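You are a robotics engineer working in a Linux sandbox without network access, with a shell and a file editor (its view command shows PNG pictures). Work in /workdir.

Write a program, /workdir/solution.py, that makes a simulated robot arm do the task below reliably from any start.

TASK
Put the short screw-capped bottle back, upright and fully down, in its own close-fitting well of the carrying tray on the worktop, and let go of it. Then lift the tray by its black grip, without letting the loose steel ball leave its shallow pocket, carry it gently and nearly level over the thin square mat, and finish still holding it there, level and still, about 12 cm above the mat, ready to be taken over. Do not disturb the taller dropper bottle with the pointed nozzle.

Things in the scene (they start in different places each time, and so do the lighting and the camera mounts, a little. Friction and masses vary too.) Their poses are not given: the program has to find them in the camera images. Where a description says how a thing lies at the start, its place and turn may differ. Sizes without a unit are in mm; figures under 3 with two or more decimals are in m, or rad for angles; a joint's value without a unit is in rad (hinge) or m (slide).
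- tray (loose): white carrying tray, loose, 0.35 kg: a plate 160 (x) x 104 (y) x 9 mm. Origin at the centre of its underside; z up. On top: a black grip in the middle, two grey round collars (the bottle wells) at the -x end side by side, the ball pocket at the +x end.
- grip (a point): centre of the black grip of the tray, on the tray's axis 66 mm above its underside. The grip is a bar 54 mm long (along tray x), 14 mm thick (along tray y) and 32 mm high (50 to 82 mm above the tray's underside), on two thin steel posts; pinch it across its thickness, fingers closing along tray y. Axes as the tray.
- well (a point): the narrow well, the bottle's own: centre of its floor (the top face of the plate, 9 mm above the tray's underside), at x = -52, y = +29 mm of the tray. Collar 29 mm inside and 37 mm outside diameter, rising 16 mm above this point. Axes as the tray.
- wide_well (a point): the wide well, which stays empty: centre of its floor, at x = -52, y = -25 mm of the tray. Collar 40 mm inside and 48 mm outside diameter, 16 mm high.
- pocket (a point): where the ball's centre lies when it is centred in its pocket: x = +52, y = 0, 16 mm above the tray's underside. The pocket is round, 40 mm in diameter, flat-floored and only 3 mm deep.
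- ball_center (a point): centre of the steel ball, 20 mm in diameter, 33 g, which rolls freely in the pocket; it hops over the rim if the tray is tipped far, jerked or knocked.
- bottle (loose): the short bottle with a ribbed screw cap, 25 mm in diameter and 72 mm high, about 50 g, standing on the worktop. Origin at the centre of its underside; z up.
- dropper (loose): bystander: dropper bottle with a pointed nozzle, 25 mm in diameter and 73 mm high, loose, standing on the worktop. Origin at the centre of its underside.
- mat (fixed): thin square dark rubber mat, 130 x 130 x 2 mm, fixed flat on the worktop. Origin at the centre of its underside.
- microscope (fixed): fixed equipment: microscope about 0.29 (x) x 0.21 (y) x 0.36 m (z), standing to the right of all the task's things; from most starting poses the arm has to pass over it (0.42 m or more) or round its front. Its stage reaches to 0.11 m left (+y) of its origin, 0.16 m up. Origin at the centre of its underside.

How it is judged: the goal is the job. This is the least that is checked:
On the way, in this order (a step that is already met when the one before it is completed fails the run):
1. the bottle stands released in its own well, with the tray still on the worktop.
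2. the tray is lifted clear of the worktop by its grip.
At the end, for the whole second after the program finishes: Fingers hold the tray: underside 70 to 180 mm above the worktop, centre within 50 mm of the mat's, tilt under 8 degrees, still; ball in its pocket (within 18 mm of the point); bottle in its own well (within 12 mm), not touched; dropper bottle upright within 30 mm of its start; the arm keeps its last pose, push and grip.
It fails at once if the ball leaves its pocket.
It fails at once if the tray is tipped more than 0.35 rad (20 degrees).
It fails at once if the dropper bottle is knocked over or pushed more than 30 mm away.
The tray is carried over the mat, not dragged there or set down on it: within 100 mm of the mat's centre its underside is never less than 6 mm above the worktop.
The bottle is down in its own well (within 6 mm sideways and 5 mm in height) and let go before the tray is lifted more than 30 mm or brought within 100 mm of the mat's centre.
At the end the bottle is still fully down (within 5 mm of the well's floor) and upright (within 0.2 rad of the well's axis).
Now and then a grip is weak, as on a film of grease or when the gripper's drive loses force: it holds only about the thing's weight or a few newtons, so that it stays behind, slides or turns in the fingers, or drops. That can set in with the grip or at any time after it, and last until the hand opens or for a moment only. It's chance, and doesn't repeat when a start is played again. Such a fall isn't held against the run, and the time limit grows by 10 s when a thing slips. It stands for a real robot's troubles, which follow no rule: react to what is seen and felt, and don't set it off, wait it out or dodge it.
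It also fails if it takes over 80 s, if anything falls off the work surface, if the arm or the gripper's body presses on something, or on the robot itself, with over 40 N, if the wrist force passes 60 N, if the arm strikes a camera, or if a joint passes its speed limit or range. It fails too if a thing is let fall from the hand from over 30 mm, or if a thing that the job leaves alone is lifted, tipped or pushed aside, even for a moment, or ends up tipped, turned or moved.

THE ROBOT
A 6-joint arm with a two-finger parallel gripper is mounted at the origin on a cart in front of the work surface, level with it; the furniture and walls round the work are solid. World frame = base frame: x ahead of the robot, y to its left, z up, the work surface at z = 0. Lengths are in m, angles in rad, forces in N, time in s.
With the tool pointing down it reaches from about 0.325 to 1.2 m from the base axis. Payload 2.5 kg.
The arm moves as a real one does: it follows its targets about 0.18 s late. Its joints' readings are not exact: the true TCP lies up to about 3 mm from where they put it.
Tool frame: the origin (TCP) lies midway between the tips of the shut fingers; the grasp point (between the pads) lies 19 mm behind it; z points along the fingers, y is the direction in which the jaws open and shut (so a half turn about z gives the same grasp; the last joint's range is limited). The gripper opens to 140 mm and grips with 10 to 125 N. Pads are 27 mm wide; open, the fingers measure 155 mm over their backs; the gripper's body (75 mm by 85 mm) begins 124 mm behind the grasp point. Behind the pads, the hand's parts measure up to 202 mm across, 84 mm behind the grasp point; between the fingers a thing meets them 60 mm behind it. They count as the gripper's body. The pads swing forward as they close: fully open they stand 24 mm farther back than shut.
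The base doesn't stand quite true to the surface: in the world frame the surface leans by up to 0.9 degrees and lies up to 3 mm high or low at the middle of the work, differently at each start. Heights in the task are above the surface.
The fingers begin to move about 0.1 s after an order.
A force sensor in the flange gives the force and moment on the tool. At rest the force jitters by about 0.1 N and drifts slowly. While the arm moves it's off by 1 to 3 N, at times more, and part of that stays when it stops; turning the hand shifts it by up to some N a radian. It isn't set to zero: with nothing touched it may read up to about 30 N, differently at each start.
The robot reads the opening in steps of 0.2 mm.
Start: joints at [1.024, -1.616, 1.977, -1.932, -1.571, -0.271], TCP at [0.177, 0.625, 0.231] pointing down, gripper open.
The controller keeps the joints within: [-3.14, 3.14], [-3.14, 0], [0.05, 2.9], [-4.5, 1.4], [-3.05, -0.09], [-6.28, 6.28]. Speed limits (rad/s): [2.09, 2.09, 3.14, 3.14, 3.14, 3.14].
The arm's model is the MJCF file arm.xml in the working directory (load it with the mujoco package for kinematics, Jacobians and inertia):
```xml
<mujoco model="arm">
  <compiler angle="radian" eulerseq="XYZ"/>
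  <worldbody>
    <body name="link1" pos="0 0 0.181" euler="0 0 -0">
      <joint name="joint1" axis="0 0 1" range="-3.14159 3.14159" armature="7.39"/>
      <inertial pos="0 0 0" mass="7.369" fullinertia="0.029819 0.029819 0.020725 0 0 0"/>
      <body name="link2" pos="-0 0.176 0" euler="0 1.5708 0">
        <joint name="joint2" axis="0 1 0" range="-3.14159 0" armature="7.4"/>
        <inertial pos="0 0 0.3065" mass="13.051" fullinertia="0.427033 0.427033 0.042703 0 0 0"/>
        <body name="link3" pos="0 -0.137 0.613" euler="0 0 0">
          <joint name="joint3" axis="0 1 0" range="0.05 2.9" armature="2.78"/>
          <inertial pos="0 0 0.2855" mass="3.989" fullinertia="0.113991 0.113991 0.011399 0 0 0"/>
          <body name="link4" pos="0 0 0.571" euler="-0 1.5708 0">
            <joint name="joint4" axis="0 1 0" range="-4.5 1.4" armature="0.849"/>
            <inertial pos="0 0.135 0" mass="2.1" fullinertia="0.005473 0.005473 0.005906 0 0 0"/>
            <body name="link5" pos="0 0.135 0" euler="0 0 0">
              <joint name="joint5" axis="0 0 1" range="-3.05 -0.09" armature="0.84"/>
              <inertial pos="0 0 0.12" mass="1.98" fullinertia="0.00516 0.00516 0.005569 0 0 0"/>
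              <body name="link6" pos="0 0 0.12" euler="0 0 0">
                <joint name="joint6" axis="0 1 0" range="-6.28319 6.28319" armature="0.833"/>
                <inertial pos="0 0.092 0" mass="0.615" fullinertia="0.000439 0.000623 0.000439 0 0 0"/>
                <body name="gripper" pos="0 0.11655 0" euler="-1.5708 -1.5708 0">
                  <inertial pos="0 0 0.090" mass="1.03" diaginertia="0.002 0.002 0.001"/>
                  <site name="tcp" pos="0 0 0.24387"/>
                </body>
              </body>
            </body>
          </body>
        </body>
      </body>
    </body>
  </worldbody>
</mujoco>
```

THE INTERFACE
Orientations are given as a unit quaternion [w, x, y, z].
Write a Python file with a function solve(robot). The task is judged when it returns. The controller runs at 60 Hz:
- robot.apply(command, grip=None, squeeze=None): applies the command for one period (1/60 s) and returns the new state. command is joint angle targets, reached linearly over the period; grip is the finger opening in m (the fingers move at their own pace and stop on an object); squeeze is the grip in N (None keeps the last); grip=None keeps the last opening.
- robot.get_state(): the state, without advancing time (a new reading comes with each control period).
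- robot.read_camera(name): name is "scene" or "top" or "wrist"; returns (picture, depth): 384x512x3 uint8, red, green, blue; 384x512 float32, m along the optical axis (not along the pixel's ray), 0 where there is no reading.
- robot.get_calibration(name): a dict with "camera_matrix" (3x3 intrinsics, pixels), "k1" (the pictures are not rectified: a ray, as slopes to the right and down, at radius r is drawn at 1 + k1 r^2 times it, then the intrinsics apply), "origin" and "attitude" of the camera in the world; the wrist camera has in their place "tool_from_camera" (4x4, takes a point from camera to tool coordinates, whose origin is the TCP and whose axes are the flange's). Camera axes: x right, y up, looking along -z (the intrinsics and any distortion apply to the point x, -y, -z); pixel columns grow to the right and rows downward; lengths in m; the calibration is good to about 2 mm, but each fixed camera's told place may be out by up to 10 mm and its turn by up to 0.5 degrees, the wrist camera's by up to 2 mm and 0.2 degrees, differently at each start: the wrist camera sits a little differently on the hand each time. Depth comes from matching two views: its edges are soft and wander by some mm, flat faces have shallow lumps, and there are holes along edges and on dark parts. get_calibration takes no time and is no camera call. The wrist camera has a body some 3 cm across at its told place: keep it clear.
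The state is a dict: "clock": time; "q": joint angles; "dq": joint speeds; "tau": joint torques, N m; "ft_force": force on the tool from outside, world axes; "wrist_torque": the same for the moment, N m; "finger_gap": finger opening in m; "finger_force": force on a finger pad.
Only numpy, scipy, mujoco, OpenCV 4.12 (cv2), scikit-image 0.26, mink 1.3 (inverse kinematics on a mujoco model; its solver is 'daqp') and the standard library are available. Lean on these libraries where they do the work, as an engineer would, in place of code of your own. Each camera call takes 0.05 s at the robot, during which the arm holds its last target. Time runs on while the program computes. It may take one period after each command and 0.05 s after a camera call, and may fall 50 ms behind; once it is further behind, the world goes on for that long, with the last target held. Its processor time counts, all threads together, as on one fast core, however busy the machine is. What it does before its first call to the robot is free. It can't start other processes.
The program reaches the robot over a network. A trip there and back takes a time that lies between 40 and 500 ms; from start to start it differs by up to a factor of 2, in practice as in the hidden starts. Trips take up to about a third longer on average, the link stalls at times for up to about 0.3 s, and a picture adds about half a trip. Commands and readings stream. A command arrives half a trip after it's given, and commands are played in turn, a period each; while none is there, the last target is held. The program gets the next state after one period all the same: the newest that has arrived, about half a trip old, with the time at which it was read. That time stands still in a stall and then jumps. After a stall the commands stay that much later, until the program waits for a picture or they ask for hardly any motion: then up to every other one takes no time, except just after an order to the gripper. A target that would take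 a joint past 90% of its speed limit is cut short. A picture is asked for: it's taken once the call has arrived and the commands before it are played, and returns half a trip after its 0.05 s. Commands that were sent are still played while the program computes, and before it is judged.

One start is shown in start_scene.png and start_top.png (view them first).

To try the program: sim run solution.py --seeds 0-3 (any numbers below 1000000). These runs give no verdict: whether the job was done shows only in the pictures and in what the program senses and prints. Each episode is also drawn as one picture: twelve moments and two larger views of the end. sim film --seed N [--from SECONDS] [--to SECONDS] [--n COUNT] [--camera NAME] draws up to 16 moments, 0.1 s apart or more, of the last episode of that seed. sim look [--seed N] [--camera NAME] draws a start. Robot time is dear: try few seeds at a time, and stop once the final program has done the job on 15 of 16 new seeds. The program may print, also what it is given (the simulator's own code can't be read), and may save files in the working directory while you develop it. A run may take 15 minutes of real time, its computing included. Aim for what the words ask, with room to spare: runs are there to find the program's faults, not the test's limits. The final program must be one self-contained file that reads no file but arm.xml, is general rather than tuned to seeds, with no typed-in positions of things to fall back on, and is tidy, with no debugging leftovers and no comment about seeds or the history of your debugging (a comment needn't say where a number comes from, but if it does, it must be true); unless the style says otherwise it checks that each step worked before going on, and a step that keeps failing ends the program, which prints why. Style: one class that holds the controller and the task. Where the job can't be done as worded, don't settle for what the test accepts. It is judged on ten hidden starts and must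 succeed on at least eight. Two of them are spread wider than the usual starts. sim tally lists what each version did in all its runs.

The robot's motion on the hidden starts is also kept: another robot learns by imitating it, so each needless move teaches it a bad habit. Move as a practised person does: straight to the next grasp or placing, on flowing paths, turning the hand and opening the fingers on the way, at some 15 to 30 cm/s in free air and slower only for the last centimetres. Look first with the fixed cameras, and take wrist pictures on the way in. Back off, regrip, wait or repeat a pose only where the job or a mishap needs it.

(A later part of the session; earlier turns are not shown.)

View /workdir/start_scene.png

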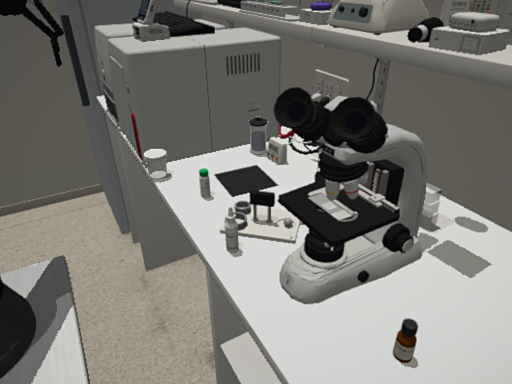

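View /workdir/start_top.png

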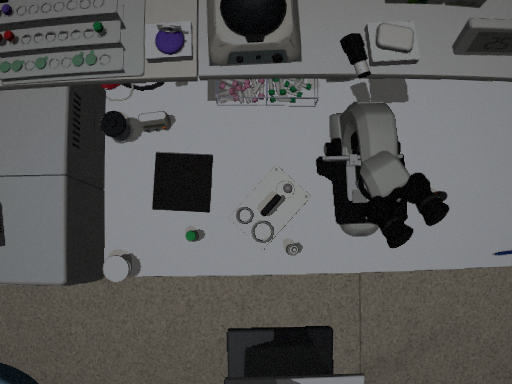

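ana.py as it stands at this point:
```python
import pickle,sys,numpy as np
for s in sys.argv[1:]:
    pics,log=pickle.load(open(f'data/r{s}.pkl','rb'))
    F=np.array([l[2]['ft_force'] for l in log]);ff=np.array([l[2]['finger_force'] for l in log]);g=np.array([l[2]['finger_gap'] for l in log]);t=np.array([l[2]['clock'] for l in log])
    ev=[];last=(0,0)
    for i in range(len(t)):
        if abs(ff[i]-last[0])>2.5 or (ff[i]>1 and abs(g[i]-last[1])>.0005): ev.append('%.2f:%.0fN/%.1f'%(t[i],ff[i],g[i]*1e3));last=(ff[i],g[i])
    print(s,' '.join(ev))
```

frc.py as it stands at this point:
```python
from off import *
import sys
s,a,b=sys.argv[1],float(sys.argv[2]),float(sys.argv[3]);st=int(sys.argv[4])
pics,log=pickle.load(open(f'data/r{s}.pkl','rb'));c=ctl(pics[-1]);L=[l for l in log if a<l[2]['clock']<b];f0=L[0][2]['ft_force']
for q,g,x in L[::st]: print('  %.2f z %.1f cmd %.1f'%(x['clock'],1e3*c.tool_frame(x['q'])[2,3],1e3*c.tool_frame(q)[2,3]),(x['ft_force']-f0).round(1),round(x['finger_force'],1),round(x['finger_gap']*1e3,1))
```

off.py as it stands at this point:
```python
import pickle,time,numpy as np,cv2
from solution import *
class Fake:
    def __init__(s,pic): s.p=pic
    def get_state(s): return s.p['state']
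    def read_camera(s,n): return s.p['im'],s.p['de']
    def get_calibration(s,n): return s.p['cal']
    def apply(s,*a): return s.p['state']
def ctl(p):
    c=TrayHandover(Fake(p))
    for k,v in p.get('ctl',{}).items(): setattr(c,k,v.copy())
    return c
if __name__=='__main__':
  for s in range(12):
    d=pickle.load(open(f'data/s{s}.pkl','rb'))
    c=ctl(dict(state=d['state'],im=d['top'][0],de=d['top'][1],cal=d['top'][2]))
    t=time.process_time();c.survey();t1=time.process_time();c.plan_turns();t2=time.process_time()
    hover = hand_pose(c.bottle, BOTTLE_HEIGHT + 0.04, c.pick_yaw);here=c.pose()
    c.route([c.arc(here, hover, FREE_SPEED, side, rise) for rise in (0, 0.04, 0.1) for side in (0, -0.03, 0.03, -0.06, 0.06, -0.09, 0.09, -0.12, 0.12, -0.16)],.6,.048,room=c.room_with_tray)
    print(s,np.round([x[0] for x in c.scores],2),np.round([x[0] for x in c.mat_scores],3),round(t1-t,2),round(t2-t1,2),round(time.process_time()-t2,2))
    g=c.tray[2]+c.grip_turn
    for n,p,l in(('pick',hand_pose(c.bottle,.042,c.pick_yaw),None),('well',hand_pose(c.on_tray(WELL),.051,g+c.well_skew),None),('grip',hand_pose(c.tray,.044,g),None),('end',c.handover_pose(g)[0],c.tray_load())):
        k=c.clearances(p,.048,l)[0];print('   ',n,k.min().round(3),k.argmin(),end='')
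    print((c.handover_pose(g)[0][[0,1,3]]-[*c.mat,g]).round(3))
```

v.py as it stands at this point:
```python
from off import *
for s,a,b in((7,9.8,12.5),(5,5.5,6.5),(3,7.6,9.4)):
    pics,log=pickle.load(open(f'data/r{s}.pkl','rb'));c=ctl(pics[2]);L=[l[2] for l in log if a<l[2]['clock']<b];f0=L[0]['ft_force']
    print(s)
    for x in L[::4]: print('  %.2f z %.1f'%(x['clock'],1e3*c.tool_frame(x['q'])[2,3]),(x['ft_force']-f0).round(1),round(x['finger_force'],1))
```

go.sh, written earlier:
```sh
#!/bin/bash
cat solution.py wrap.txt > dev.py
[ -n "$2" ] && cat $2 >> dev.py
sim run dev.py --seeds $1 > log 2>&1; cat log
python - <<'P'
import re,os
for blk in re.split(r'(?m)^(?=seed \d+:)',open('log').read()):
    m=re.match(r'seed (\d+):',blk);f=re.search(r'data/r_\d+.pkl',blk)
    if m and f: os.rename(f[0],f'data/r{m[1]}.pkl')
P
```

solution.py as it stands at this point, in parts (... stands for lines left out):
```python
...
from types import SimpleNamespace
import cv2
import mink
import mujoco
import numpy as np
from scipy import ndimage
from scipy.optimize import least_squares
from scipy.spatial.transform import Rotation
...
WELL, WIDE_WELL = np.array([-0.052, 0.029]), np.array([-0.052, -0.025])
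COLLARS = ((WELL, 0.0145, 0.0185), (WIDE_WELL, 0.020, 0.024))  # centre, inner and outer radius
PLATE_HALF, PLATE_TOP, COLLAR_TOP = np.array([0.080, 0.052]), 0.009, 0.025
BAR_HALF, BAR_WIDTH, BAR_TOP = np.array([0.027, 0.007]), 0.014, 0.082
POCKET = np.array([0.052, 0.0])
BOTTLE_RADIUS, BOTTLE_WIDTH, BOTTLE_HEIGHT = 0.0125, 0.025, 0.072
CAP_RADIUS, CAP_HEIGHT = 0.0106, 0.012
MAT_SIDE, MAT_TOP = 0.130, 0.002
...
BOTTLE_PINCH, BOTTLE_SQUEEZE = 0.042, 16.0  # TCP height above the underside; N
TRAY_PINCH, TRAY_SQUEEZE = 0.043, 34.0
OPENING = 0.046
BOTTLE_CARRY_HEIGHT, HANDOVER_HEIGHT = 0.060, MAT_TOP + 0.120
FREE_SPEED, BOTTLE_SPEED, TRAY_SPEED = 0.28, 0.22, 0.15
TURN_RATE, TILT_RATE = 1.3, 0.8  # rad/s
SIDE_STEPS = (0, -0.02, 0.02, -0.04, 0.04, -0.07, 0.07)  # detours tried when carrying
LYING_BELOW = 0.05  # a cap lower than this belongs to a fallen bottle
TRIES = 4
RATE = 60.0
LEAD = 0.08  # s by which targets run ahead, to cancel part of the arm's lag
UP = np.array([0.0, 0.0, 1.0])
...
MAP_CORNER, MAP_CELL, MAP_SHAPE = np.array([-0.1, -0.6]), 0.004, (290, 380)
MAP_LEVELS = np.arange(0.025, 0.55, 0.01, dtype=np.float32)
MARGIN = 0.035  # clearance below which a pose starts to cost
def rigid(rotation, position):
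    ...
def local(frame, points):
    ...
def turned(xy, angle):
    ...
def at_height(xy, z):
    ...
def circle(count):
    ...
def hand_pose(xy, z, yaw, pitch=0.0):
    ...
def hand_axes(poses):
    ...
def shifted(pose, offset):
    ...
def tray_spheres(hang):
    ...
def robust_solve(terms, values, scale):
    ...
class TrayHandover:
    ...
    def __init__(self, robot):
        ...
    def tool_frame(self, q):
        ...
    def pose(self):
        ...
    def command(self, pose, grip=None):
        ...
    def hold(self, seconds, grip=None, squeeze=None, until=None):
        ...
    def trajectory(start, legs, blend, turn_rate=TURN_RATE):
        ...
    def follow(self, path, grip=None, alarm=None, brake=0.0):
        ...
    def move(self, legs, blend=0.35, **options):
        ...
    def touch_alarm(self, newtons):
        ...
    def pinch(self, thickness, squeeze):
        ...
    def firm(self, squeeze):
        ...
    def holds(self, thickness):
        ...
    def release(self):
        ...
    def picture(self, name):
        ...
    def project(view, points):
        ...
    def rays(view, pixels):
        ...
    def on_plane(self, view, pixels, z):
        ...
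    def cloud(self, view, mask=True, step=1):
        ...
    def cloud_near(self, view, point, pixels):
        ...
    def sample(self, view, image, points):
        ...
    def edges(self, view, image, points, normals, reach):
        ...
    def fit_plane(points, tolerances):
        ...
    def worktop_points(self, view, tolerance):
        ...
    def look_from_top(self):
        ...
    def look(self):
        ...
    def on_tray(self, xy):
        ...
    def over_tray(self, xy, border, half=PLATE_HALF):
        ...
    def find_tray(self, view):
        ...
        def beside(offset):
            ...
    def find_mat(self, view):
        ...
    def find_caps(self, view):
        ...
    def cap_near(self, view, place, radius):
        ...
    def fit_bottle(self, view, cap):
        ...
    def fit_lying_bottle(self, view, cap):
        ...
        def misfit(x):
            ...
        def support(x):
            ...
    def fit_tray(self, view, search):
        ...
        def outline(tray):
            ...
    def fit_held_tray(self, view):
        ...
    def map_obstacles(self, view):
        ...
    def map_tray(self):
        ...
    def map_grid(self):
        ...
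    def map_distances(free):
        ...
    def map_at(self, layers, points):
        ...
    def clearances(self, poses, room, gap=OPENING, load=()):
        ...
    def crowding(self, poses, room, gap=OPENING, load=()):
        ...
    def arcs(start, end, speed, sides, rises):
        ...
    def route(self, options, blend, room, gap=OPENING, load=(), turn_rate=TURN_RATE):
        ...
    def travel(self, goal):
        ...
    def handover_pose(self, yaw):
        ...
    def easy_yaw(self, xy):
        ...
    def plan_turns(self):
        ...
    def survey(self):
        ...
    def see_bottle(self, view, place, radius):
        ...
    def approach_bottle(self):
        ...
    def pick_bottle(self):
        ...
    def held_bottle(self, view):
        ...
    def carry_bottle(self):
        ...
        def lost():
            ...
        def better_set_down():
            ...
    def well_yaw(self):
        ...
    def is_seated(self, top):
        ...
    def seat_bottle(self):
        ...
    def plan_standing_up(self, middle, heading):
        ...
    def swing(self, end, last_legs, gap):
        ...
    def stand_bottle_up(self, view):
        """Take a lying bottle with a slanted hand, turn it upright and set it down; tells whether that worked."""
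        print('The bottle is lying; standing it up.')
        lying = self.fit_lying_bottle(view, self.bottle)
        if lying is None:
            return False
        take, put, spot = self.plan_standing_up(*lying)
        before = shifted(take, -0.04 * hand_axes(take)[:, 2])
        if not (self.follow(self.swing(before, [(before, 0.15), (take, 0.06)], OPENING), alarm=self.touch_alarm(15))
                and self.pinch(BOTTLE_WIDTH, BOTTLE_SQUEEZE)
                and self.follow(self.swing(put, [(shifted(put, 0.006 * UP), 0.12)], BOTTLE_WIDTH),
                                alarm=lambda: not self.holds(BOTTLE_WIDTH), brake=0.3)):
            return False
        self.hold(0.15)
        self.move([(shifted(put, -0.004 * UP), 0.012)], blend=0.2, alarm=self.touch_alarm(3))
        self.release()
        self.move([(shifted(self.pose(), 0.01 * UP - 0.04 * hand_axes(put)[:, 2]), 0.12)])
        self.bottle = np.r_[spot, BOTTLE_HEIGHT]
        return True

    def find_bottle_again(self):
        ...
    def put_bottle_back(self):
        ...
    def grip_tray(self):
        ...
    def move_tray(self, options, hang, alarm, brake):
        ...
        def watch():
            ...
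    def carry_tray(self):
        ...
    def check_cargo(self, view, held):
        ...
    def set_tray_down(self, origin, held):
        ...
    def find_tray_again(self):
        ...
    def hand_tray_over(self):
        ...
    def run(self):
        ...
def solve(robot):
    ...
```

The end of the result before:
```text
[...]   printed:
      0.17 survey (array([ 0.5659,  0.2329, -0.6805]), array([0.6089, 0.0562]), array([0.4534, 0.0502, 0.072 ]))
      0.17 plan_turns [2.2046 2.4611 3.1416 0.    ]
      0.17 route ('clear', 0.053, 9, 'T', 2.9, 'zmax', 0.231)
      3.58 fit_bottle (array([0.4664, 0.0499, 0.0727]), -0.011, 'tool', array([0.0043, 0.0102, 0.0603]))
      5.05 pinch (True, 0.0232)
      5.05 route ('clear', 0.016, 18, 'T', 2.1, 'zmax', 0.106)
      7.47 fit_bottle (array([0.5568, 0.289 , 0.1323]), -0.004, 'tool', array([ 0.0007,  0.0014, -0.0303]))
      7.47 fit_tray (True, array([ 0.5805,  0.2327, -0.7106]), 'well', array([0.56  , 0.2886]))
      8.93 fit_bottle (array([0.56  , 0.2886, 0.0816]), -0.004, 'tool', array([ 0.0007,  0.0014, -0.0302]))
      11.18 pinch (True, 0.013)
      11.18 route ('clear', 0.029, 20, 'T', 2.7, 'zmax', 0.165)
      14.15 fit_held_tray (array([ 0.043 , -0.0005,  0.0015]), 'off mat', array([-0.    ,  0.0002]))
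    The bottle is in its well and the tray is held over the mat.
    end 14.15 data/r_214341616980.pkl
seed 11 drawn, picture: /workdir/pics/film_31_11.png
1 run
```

```bash
cd /workdir; python ana.py 10 11; python frc.py 10 22.7 23.6 3
```

View /workdir/pics/film_30_10.png

```text
10 5.17:9N/23.6 5.19:16N/23.1 8.62:0N/27.1 10.57:1N/14.4 10.58:3N/13.9 10.61:28N/13.2 10.62:33N/13.0 12.08:7N/13.9 12.10:0N/17.1 18.67:5N/23.9 18.68:17N/23.1 23.38:0N/25.3 28.17:5N/23.9 28.19:16N/23.1 31.74:5N/23.9 31.76:0N/27.1 33.77:4N/13.9 33.78:23N/13.4 33.81:33N/13.0
11 5.02:5N/23.9 5.03:9N/23.6 5.05:16N/23.2 9.17:5N/24.1 9.18:0N/27.1 11.15:6N/13.9 11.17:23N/13.4 11.18:34N/13.0
  22.73 z 42.8 cmd 39.6 [0. 0. 0.] 16.6 23.1
  22.77 z 42.5 cmd 39.0 [ 0.4  0.2 -0.5] 16.6 23.1
  22.82 z 42.1 cmd 38.4 [-0.   0.2 -0.6] 16.6 23.1
  22.87 z 41.5 cmd 37.8 [-0.3 -0.2 -0.4] 16.6 23.1
  22.93 z 40.8 cmd 37.2 [-0.1 -0.2 -0.4] 16.6 23.1
  22.98 z 40.3 cmd 36.6 [ 0.1  0.4 -0.1] 16.6 23.1
  23.02 z 39.7 cmd 36.0 [-0.1 -0.  -0.2] 16.6 23.1
  23.07 z 39.3 cmd 36.5 [-0.8  1.5  8. ] 17.0 23.1
  23.12 z 39.1 cmd 39.4 [-2.4  2.5 15.4] 17.3 23.1
  23.17 z 39.0 cmd 39.4 [-3.4  3.9 23.6] 17.7 23.1
  23.23 z 38.8 cmd 39.4 [-3.7  4.6 25.1] 17.8 23.1
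  23.27 z 38.5 cmd 39.4 [-4.4  5.4 31.3] 18.0 23.1
  23.32 z 38.6 cmd 39.4 [-4.   4.  23.1] 17.7 23.1
  23.38 z 38.8 cmd 39.4 [ 0.   1.5 -2.7] 0.0 25.3
  23.43 z 38.7 cmd 39.4 [ 0.1 -0.1 -0.4] 0.0 37.1
  23.47 z 38.8 cmd 39.9 [-0.2 -0.   0.4] 0.0 45.2
  23.52 z 39.1 cmd 41.4 [-0.4  0.1 -0. ] 0.0 45.9
  23.57 z 39.2 cmd 43.9 [ 0.3 -0.2  0.1] 0.0 45.9
```

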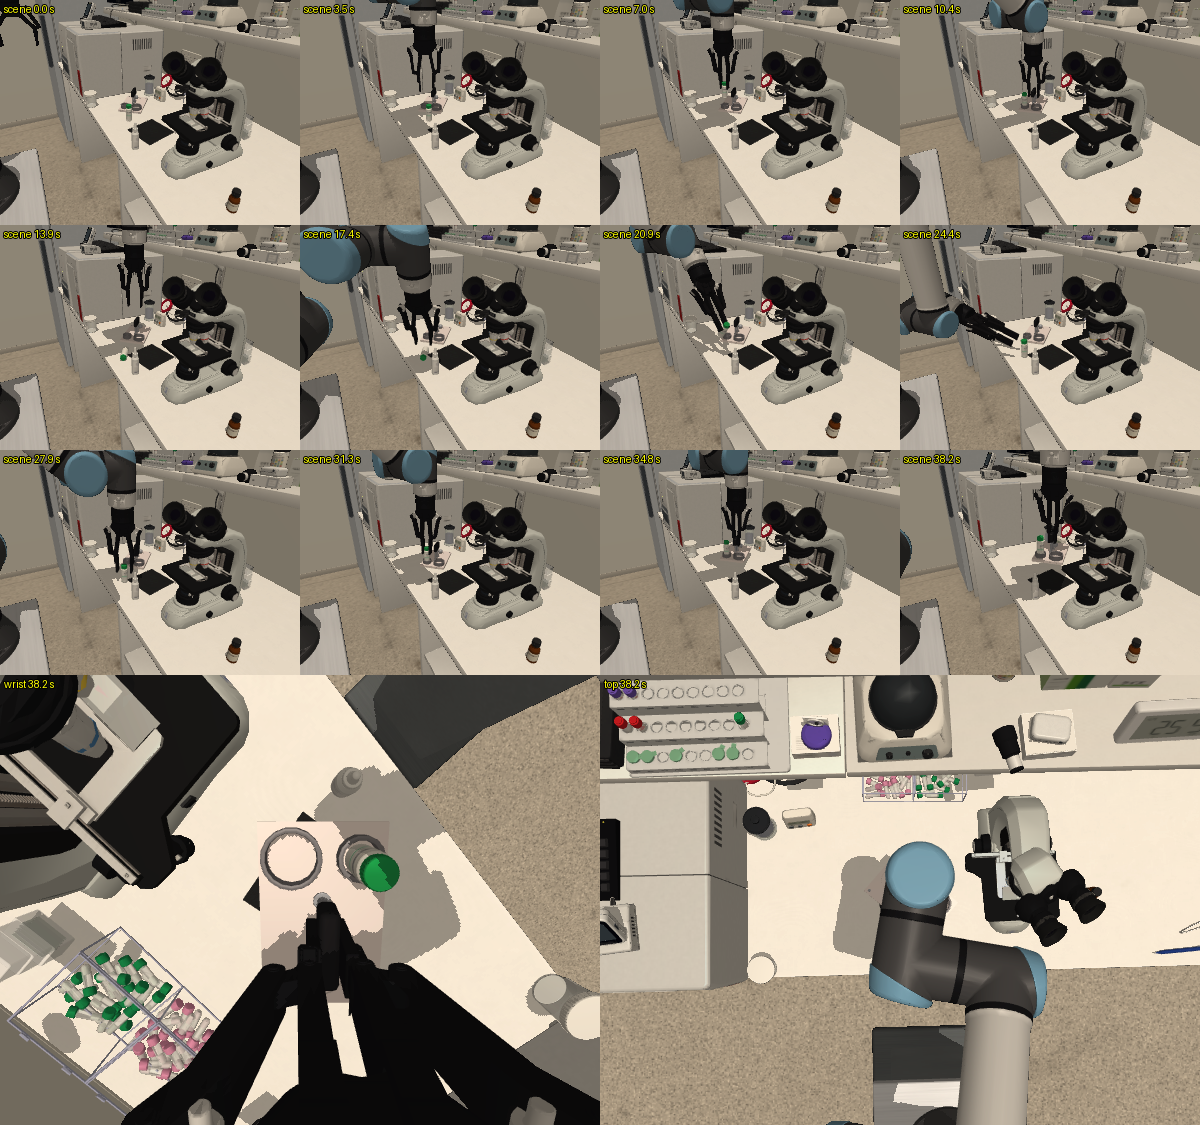

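```bash
cd /workdir; python - <<'E'
s=open('solution.py').read()
def rep(a,b):
    global s
    assert s.count(a)==1,a
    s=s.replace(a,b)
rep("self.move([(shifted(put, -0.004 * UP), 0.012)]","self.move([(shifted(put, -0.003 * UP), 0.007)]")
open('solution.py','w').write(s)
import pickle,cv2,numpy as np
pics,log=pickle.load(open('data/r10.pkl','rb'))
cv2.imwrite('pics/m.png',np.vstack([np.hstack([p['im'][...,::-1] for p in pics[i:i+3]]) for i in (4,7)]))
E
cat > hook_weak.txt <<'E'

_S={'n':0,'weak':False}
def _fake(st):
    if _S['weak']: st=dict(st,finger_force=min(st['finger_force'],8.))
    return st
_a=_Rec.apply
def _apply(s,c,grip=None,squeeze=None):
    st=_a(s,c,grip,squeeze)
    if st['finger_force']>25 and st['finger_gap']<.016:
        _S['n']+=1
        if _S['n']==130: _S['weak']=True
    if st['finger_gap']>.02: _S['weak']=False
    return _fake(st)
_Rec.apply=_apply
_Rec.get_state=lambda s:_fake(s.r.get_state())
E
./go.sh 12 hook_weak.txt
```

View /workdir/pics/m.png

```text
seed 12: ran (23.22 s, 0.22 s of it while the program computed)
  peaks (forces smoothed over 0.04 s; joint_speed as a share of its limit): {'wrist_N': 5.78, 'joint_speed': 0.44}
  printed:
      0.16 survey (array([ 0.6526,  0.0768, -1.6447]), array([0.5267, 0.2322]), array([0.5283, 0.0445, 0.072 ]))
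      0.16 plan_turns [-2.1849 -1.6447  0.     -1.2   ]
      0.16 route ('clear', 0.049, 8, 'T', 3.2, 'zmax', 0.231)
      3.88 fit_bottle (array([0.5266, 0.0346, 0.0729]), 0.024, 'tool', array([ 0.0211, -0.0037,  0.0535]))
      5.29 pinch (True, 0.0231)
      5.29 route ('clear', 0.007, 12, 'T', 1.8, 'zmax', 0.105)
      7.38 fit_bottle (array([0.6834, 0.1165, 0.1318]), 0.007, 'tool', array([-0.0001,  0.0002, -0.03  ]))
      7.38 fit_tray (True, array([ 0.6515,  0.0681, -1.67  ]), 'well', array([0.6856, 0.117 ]))
      8.81 fit_bottle (array([0.6856, 0.117 , 0.0817]), 0.015, 'tool', array([-0.0001,  0.0002, -0.03  ]))
      11.57 pinch (True, 0.013)
      11.57 route ('clear', 0.018, 8, 'T', 3.0, 'zmax', 0.165)
      14.07 follow False
      14.38 fit_held_tray (array([0.0432, 0.005 , 0.0028]), 'off mat', array([ 0.0015, -0.0191]))
    The grip on the tray has given way.
      14.38 route ('clear', 0.018, 8, 'T', 3.0, 'zmax', 0.159)
      17.62 fit_held_tray (array([0.0432, 0.0057, 0.0016]), 'off mat', array([ 0.1269, -0.1542]))
    The tray is not held safely; gripping it anew.
      18.77 pinch (True, 0.013)
      18.77 route ('clear', 0.022, 8, 'T', 2.9, 'zmax', 0.165)
      21.88 fit_held_tray (array([0.0432, 0.0016, 0.0025]), 'off mat', array([-0.0002, -0.0002]))
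    The bottle is in its well and the tray is held over the mat.
    end 21.875 data/r_214408466146.pkl
seed 12 drawn, picture: /workdir/pics/film_32_12.png
1 run
```

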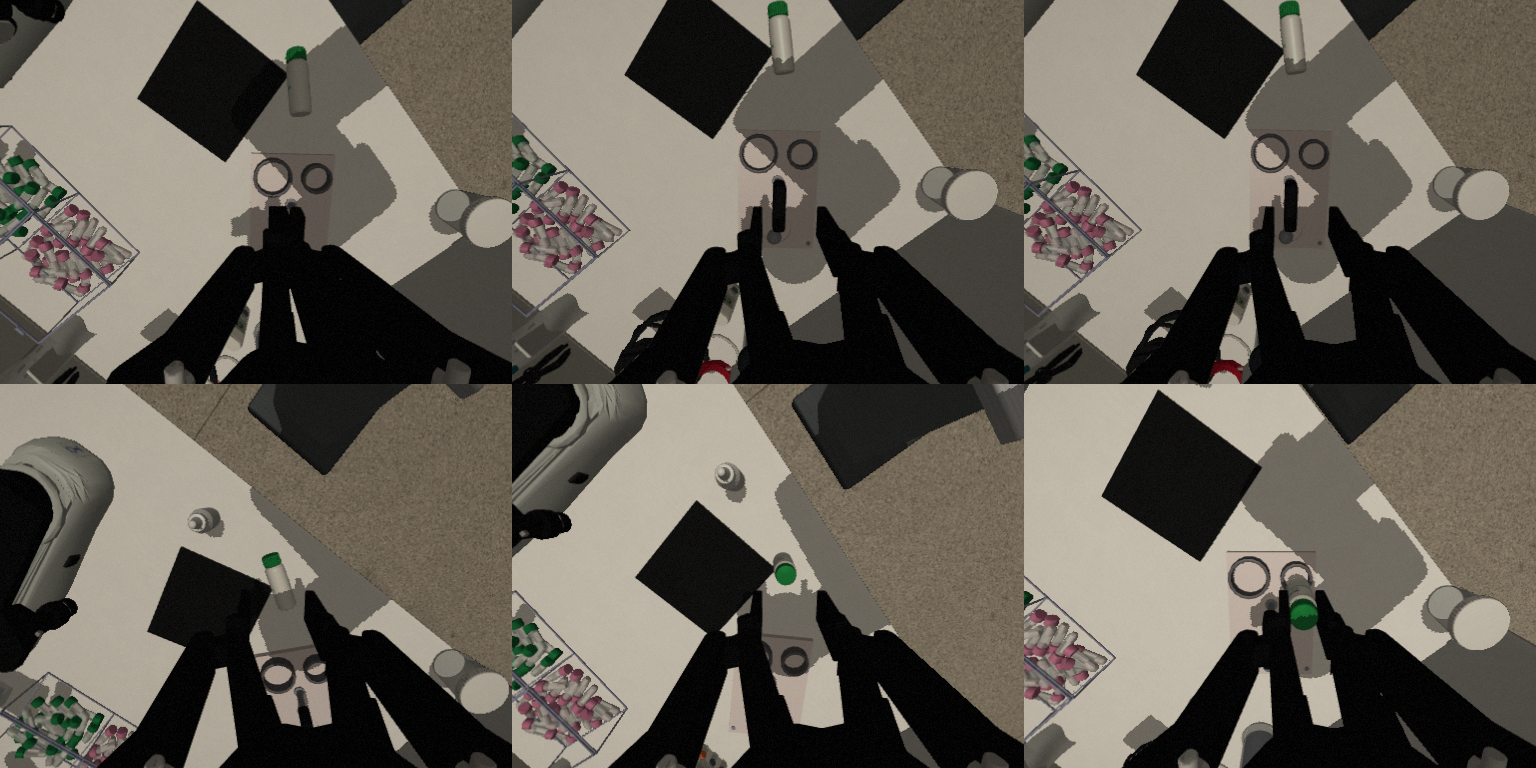

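```bash
cd /workdir; mkdir -p looks; for s in $(seq 100 179); do f=$(sim look --seed $s --camera top | sed 's/.*: //'); mv $f looks/$s.png; done
cat > v.py <<'E'
from off import *
np.set_printoptions(suppress=True,precision=3,linewidth=200)
pics,_=pickle.load(open('data/r12.pkl','rb'));p=dict(pics[0]);p['ctl']={}
ref=p['im'];sift=cv2.SIFT_create();k0,d0=sift.detectAndCompute(cv2.cvtColor(ref,cv2.COLOR_RGB2GRAY),None)
c=ctl(p);v0=c.look_from_top()
px=np.moveaxis(np.indices((384,512))[::-1],0,-1);flat=(-v0.frame[2,3]/c.rays(v0,px)[...,2]).astype('f')
v0.depth=np.where(abs(v0.depth-flat)<.1,flat,0).astype('f');c.survey();print('ref',c.tray)
R=[]
for s in range(100,180):
    im=cv2.imread(f'looks/{s}.png')[...,::-1].copy();k,d=sift.detectAndCompute(cv2.cvtColor(im,cv2.COLOR_RGB2GRAY),None)
    m=[a for a,b in cv2.BFMatcher().knnMatch(d,d0,2) if a.distance<.75*b.distance]
    A,_=cv2.estimateAffinePartial2D(np.float32([k[a.queryIdx].pt for a in m]),np.float32([k0[a.trainIdx].pt for a in m]))
    w=cv2.warpAffine(im,A,(512,384)).astype('f');v0.grey=w.mean(2);v0.green=w[...,1]-(w[...,0]+w[...,2])/2
    t=c.find_tray(v0);mat=c.find_mat(v0);caps=[c.on_plane(v0,c.project(v0,k),.072) for k in c.find_caps(v0) if k[0]<.72]
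    if t is None or mat is None or len(caps)!=1: print(s,t,mat,caps);continue
    c.tray=t;R.append([s,*t,*c.on_tray(WELL),*mat,*caps[0]])
R=np.array(R);np.save('R.npy',R)
for i,n in enumerate('tx ty yaw wx wy mx my bx by'.split(),1):
    o=np.argsort(R[:,i]);print(n,R[o[:3],i],R[o[:3],0],R[o[-4:],i],R[o[-4:],0])
print(np.sort(np.linalg.norm(R[:,1:3]-R[:,6:8],axis=1))[:4],np.sort(np.linalg.norm(R[:,1:3]-R[:,8:10],axis=1))[:4])
E
python v.py; sim film --seed 12 --from 7.5 --to 11 --n 4 --camera top
```

```text
ref [ 0.653  0.077 -1.645]
102 [ 0.578  0.319 -1.534] None [array([0.474, 0.029])]
tx [0.497 0.504 0.508] [112. 120. 111.] [0.656 0.661 0.669 0.672] [162. 132. 106. 161.]
ty [0.016 0.034 0.036] [178. 141. 177.] [0.317 0.325 0.328 0.336] [119. 135. 100. 146.]
yaw [-3.105 -3.065 -2.843] [177. 179. 121.] [2.575 2.678 2.796 2.915] [129. 153. 135. 136.]
wx [0.45  0.457 0.473] [111. 120. 119.] [0.671 0.68  0.691 0.696] [162. 123. 117. 132.]
wy [-0.008 -0.002  0.009] [152. 157. 177.] [0.361 0.361 0.361 0.371] [165. 104. 146. 100.]
mx [0.481 0.487 0.487] [142. 159. 162.] [0.968 0.969 0.969 0.969] [120. 177. 107. 115.]
my [0.008 0.023 0.027] [125. 168. 167.] [0.328 0.33  0.335 0.346] [147. 175. 118. 114.]
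bx [0.418 0.418 0.418] [153. 131. 150.] [0.538 0.541 0.553 0.555] [172. 146. 123. 161.]
by [-0.053 -0.052 -0.043] [104. 117. 160.] [0.232 0.241 0.242 0.243] [148. 135. 124. 179.]
[0.133 0.137 0.141 0.142] [0.097 0.101 0.105 0.109]
picture: /workdir/pics/part_1_12.png
```

```bash
cd /workdir; python -c "
import cv2,numpy as np
R=np.load('R.npy');print(R[R[:,6]>.75][:,0],np.sort(R[R[:,6]<.75][:,6])[-5:])
ims=[cv2.imread(f'looks/{i}.png') for i in (102,120,177,107,115,132,100,104,178)]
cv2.imwrite('pics/m.png',np.vstack([np.hstack(ims[i:i+3]) for i in (0,3,6)]))"
```

View /workdir/pics/m.png

View /workdir/pics/part_1_12.png

```text
[107. 115. 120. 176. 177.] [0.64106673 0.64322454 0.64706928 0.65730304 0.6593737 ]
```

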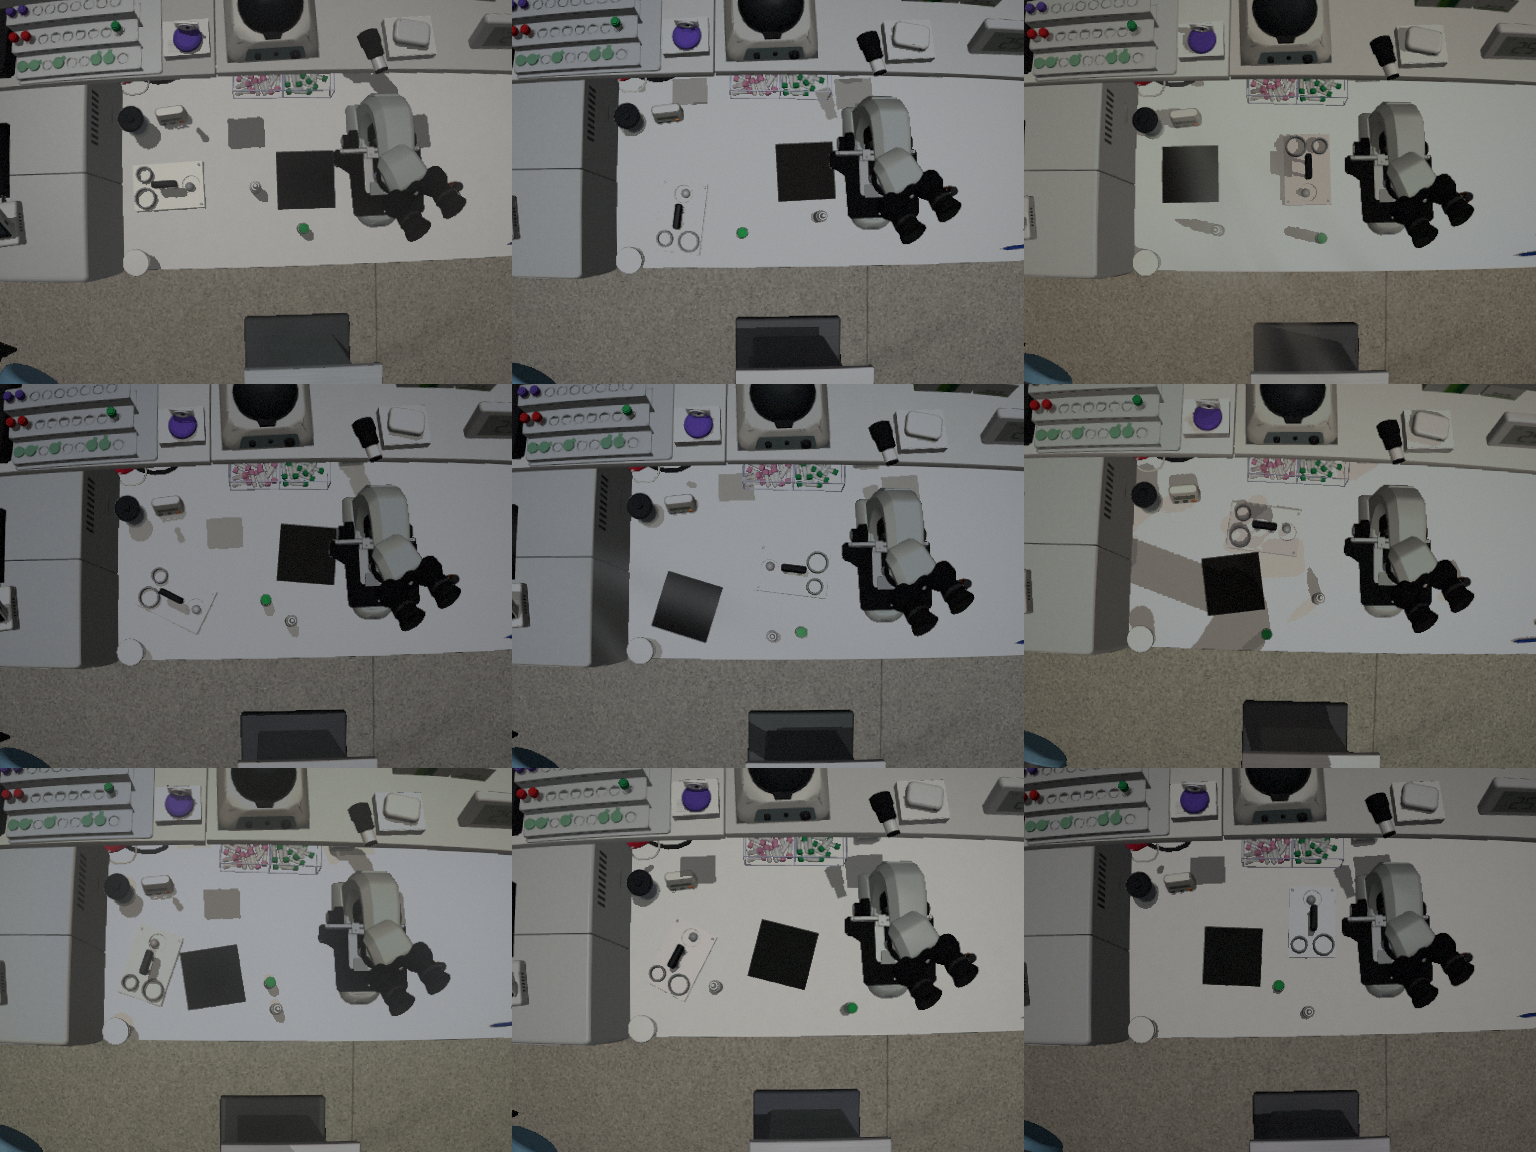

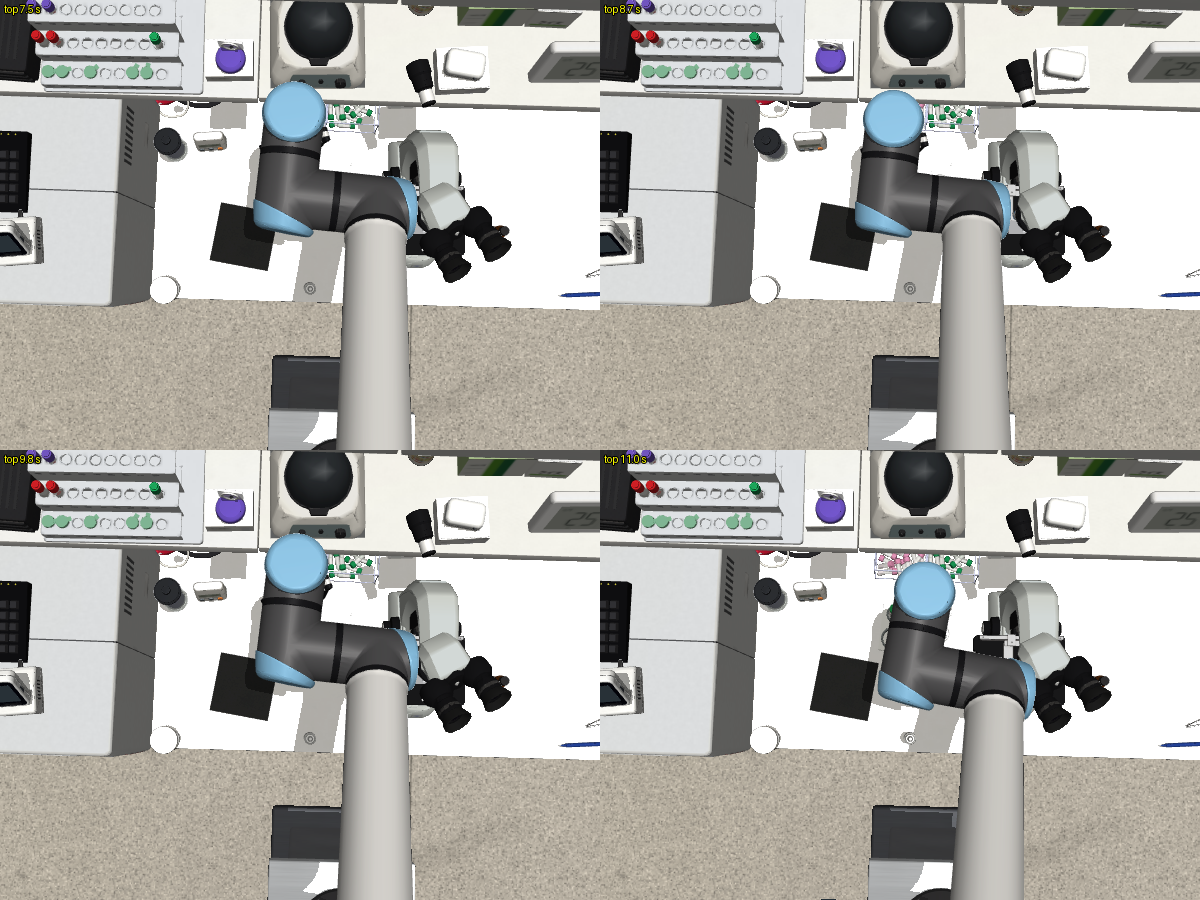

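```bash
cd /workdir; cat > hook_m.txt <<'E'

def _run(self):
    self.survey()
    self.travel(hand_pose((.40,.02),.12,-.33))
    for g in (.046,.024,.013):
        self.hold(.5,g);self.picture('scene')
    self.move([(hand_pose((.40,.02),.12,-.33+np.pi/2),.2)],grip=.046);self.hold(.3);self.picture('scene')
TrayHandover.run=_run
E
./go.sh 4 hook_m.txt; cat > v.py <<'E'
from off import *
pics,_=pickle.load(open('data/r4.pkl','rb'));out=[]
for k,p in enumerate(pics[1:]):
    c=ctl(p);v=c.picture('scene');g=np.moveaxis(np.mgrid[-.42:.02:.0005,-.11:.11:.0005],0,-1)
    L=np.stack([0*g[...,0],g[...,1],g[...,0]] if k<3 else [g[...,1],0*g[...,0],g[...,0]],-1)
    o=c.sample(v,v.grey,L@v.tool[:3,:3].T+v.tool[:3,3]);o=cv2.cvtColor((255*(o/255)**.5).astype(np.uint8),cv2.COLOR_GRAY2BGR)
    for z in range(0,421,20): o[min(840-2*z,879),::3]=(0,255,255);cv2.putText(o,str(z),(0,840-2*z),0,.35,(0,0,255))
    for y in range(-100,101,20): o[::3,220+2*y]=(0,255,255)
    out.append(o)
cv2.imwrite('pics/m.png',np.hstack(out))
E
python v.py
```

View /workdir/pics/m.png

```text
seed 4: ran (8.81 s, 0.2 s of it while the program computed)
  peaks (forces smoothed over 0.04 s; joint_speed as a share of its limit): {'wrist_N': 1.44, 'joint_speed': 0.41}
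  printed:
      0.13 survey (array([ 0.5535,  0.2136, -0.3332]), array([0.5706, 0.0638]), array([0.4445, 0.1253, 0.072 ]))
      0.13 route ('clear', 0.061, 23, 'T', 2.9, 'zmax', 0.231)
    end 7.475 data/r_214844089225.pkl
seed 4 drawn, picture: /workdir/pics/film_33_4.png
1 run
```

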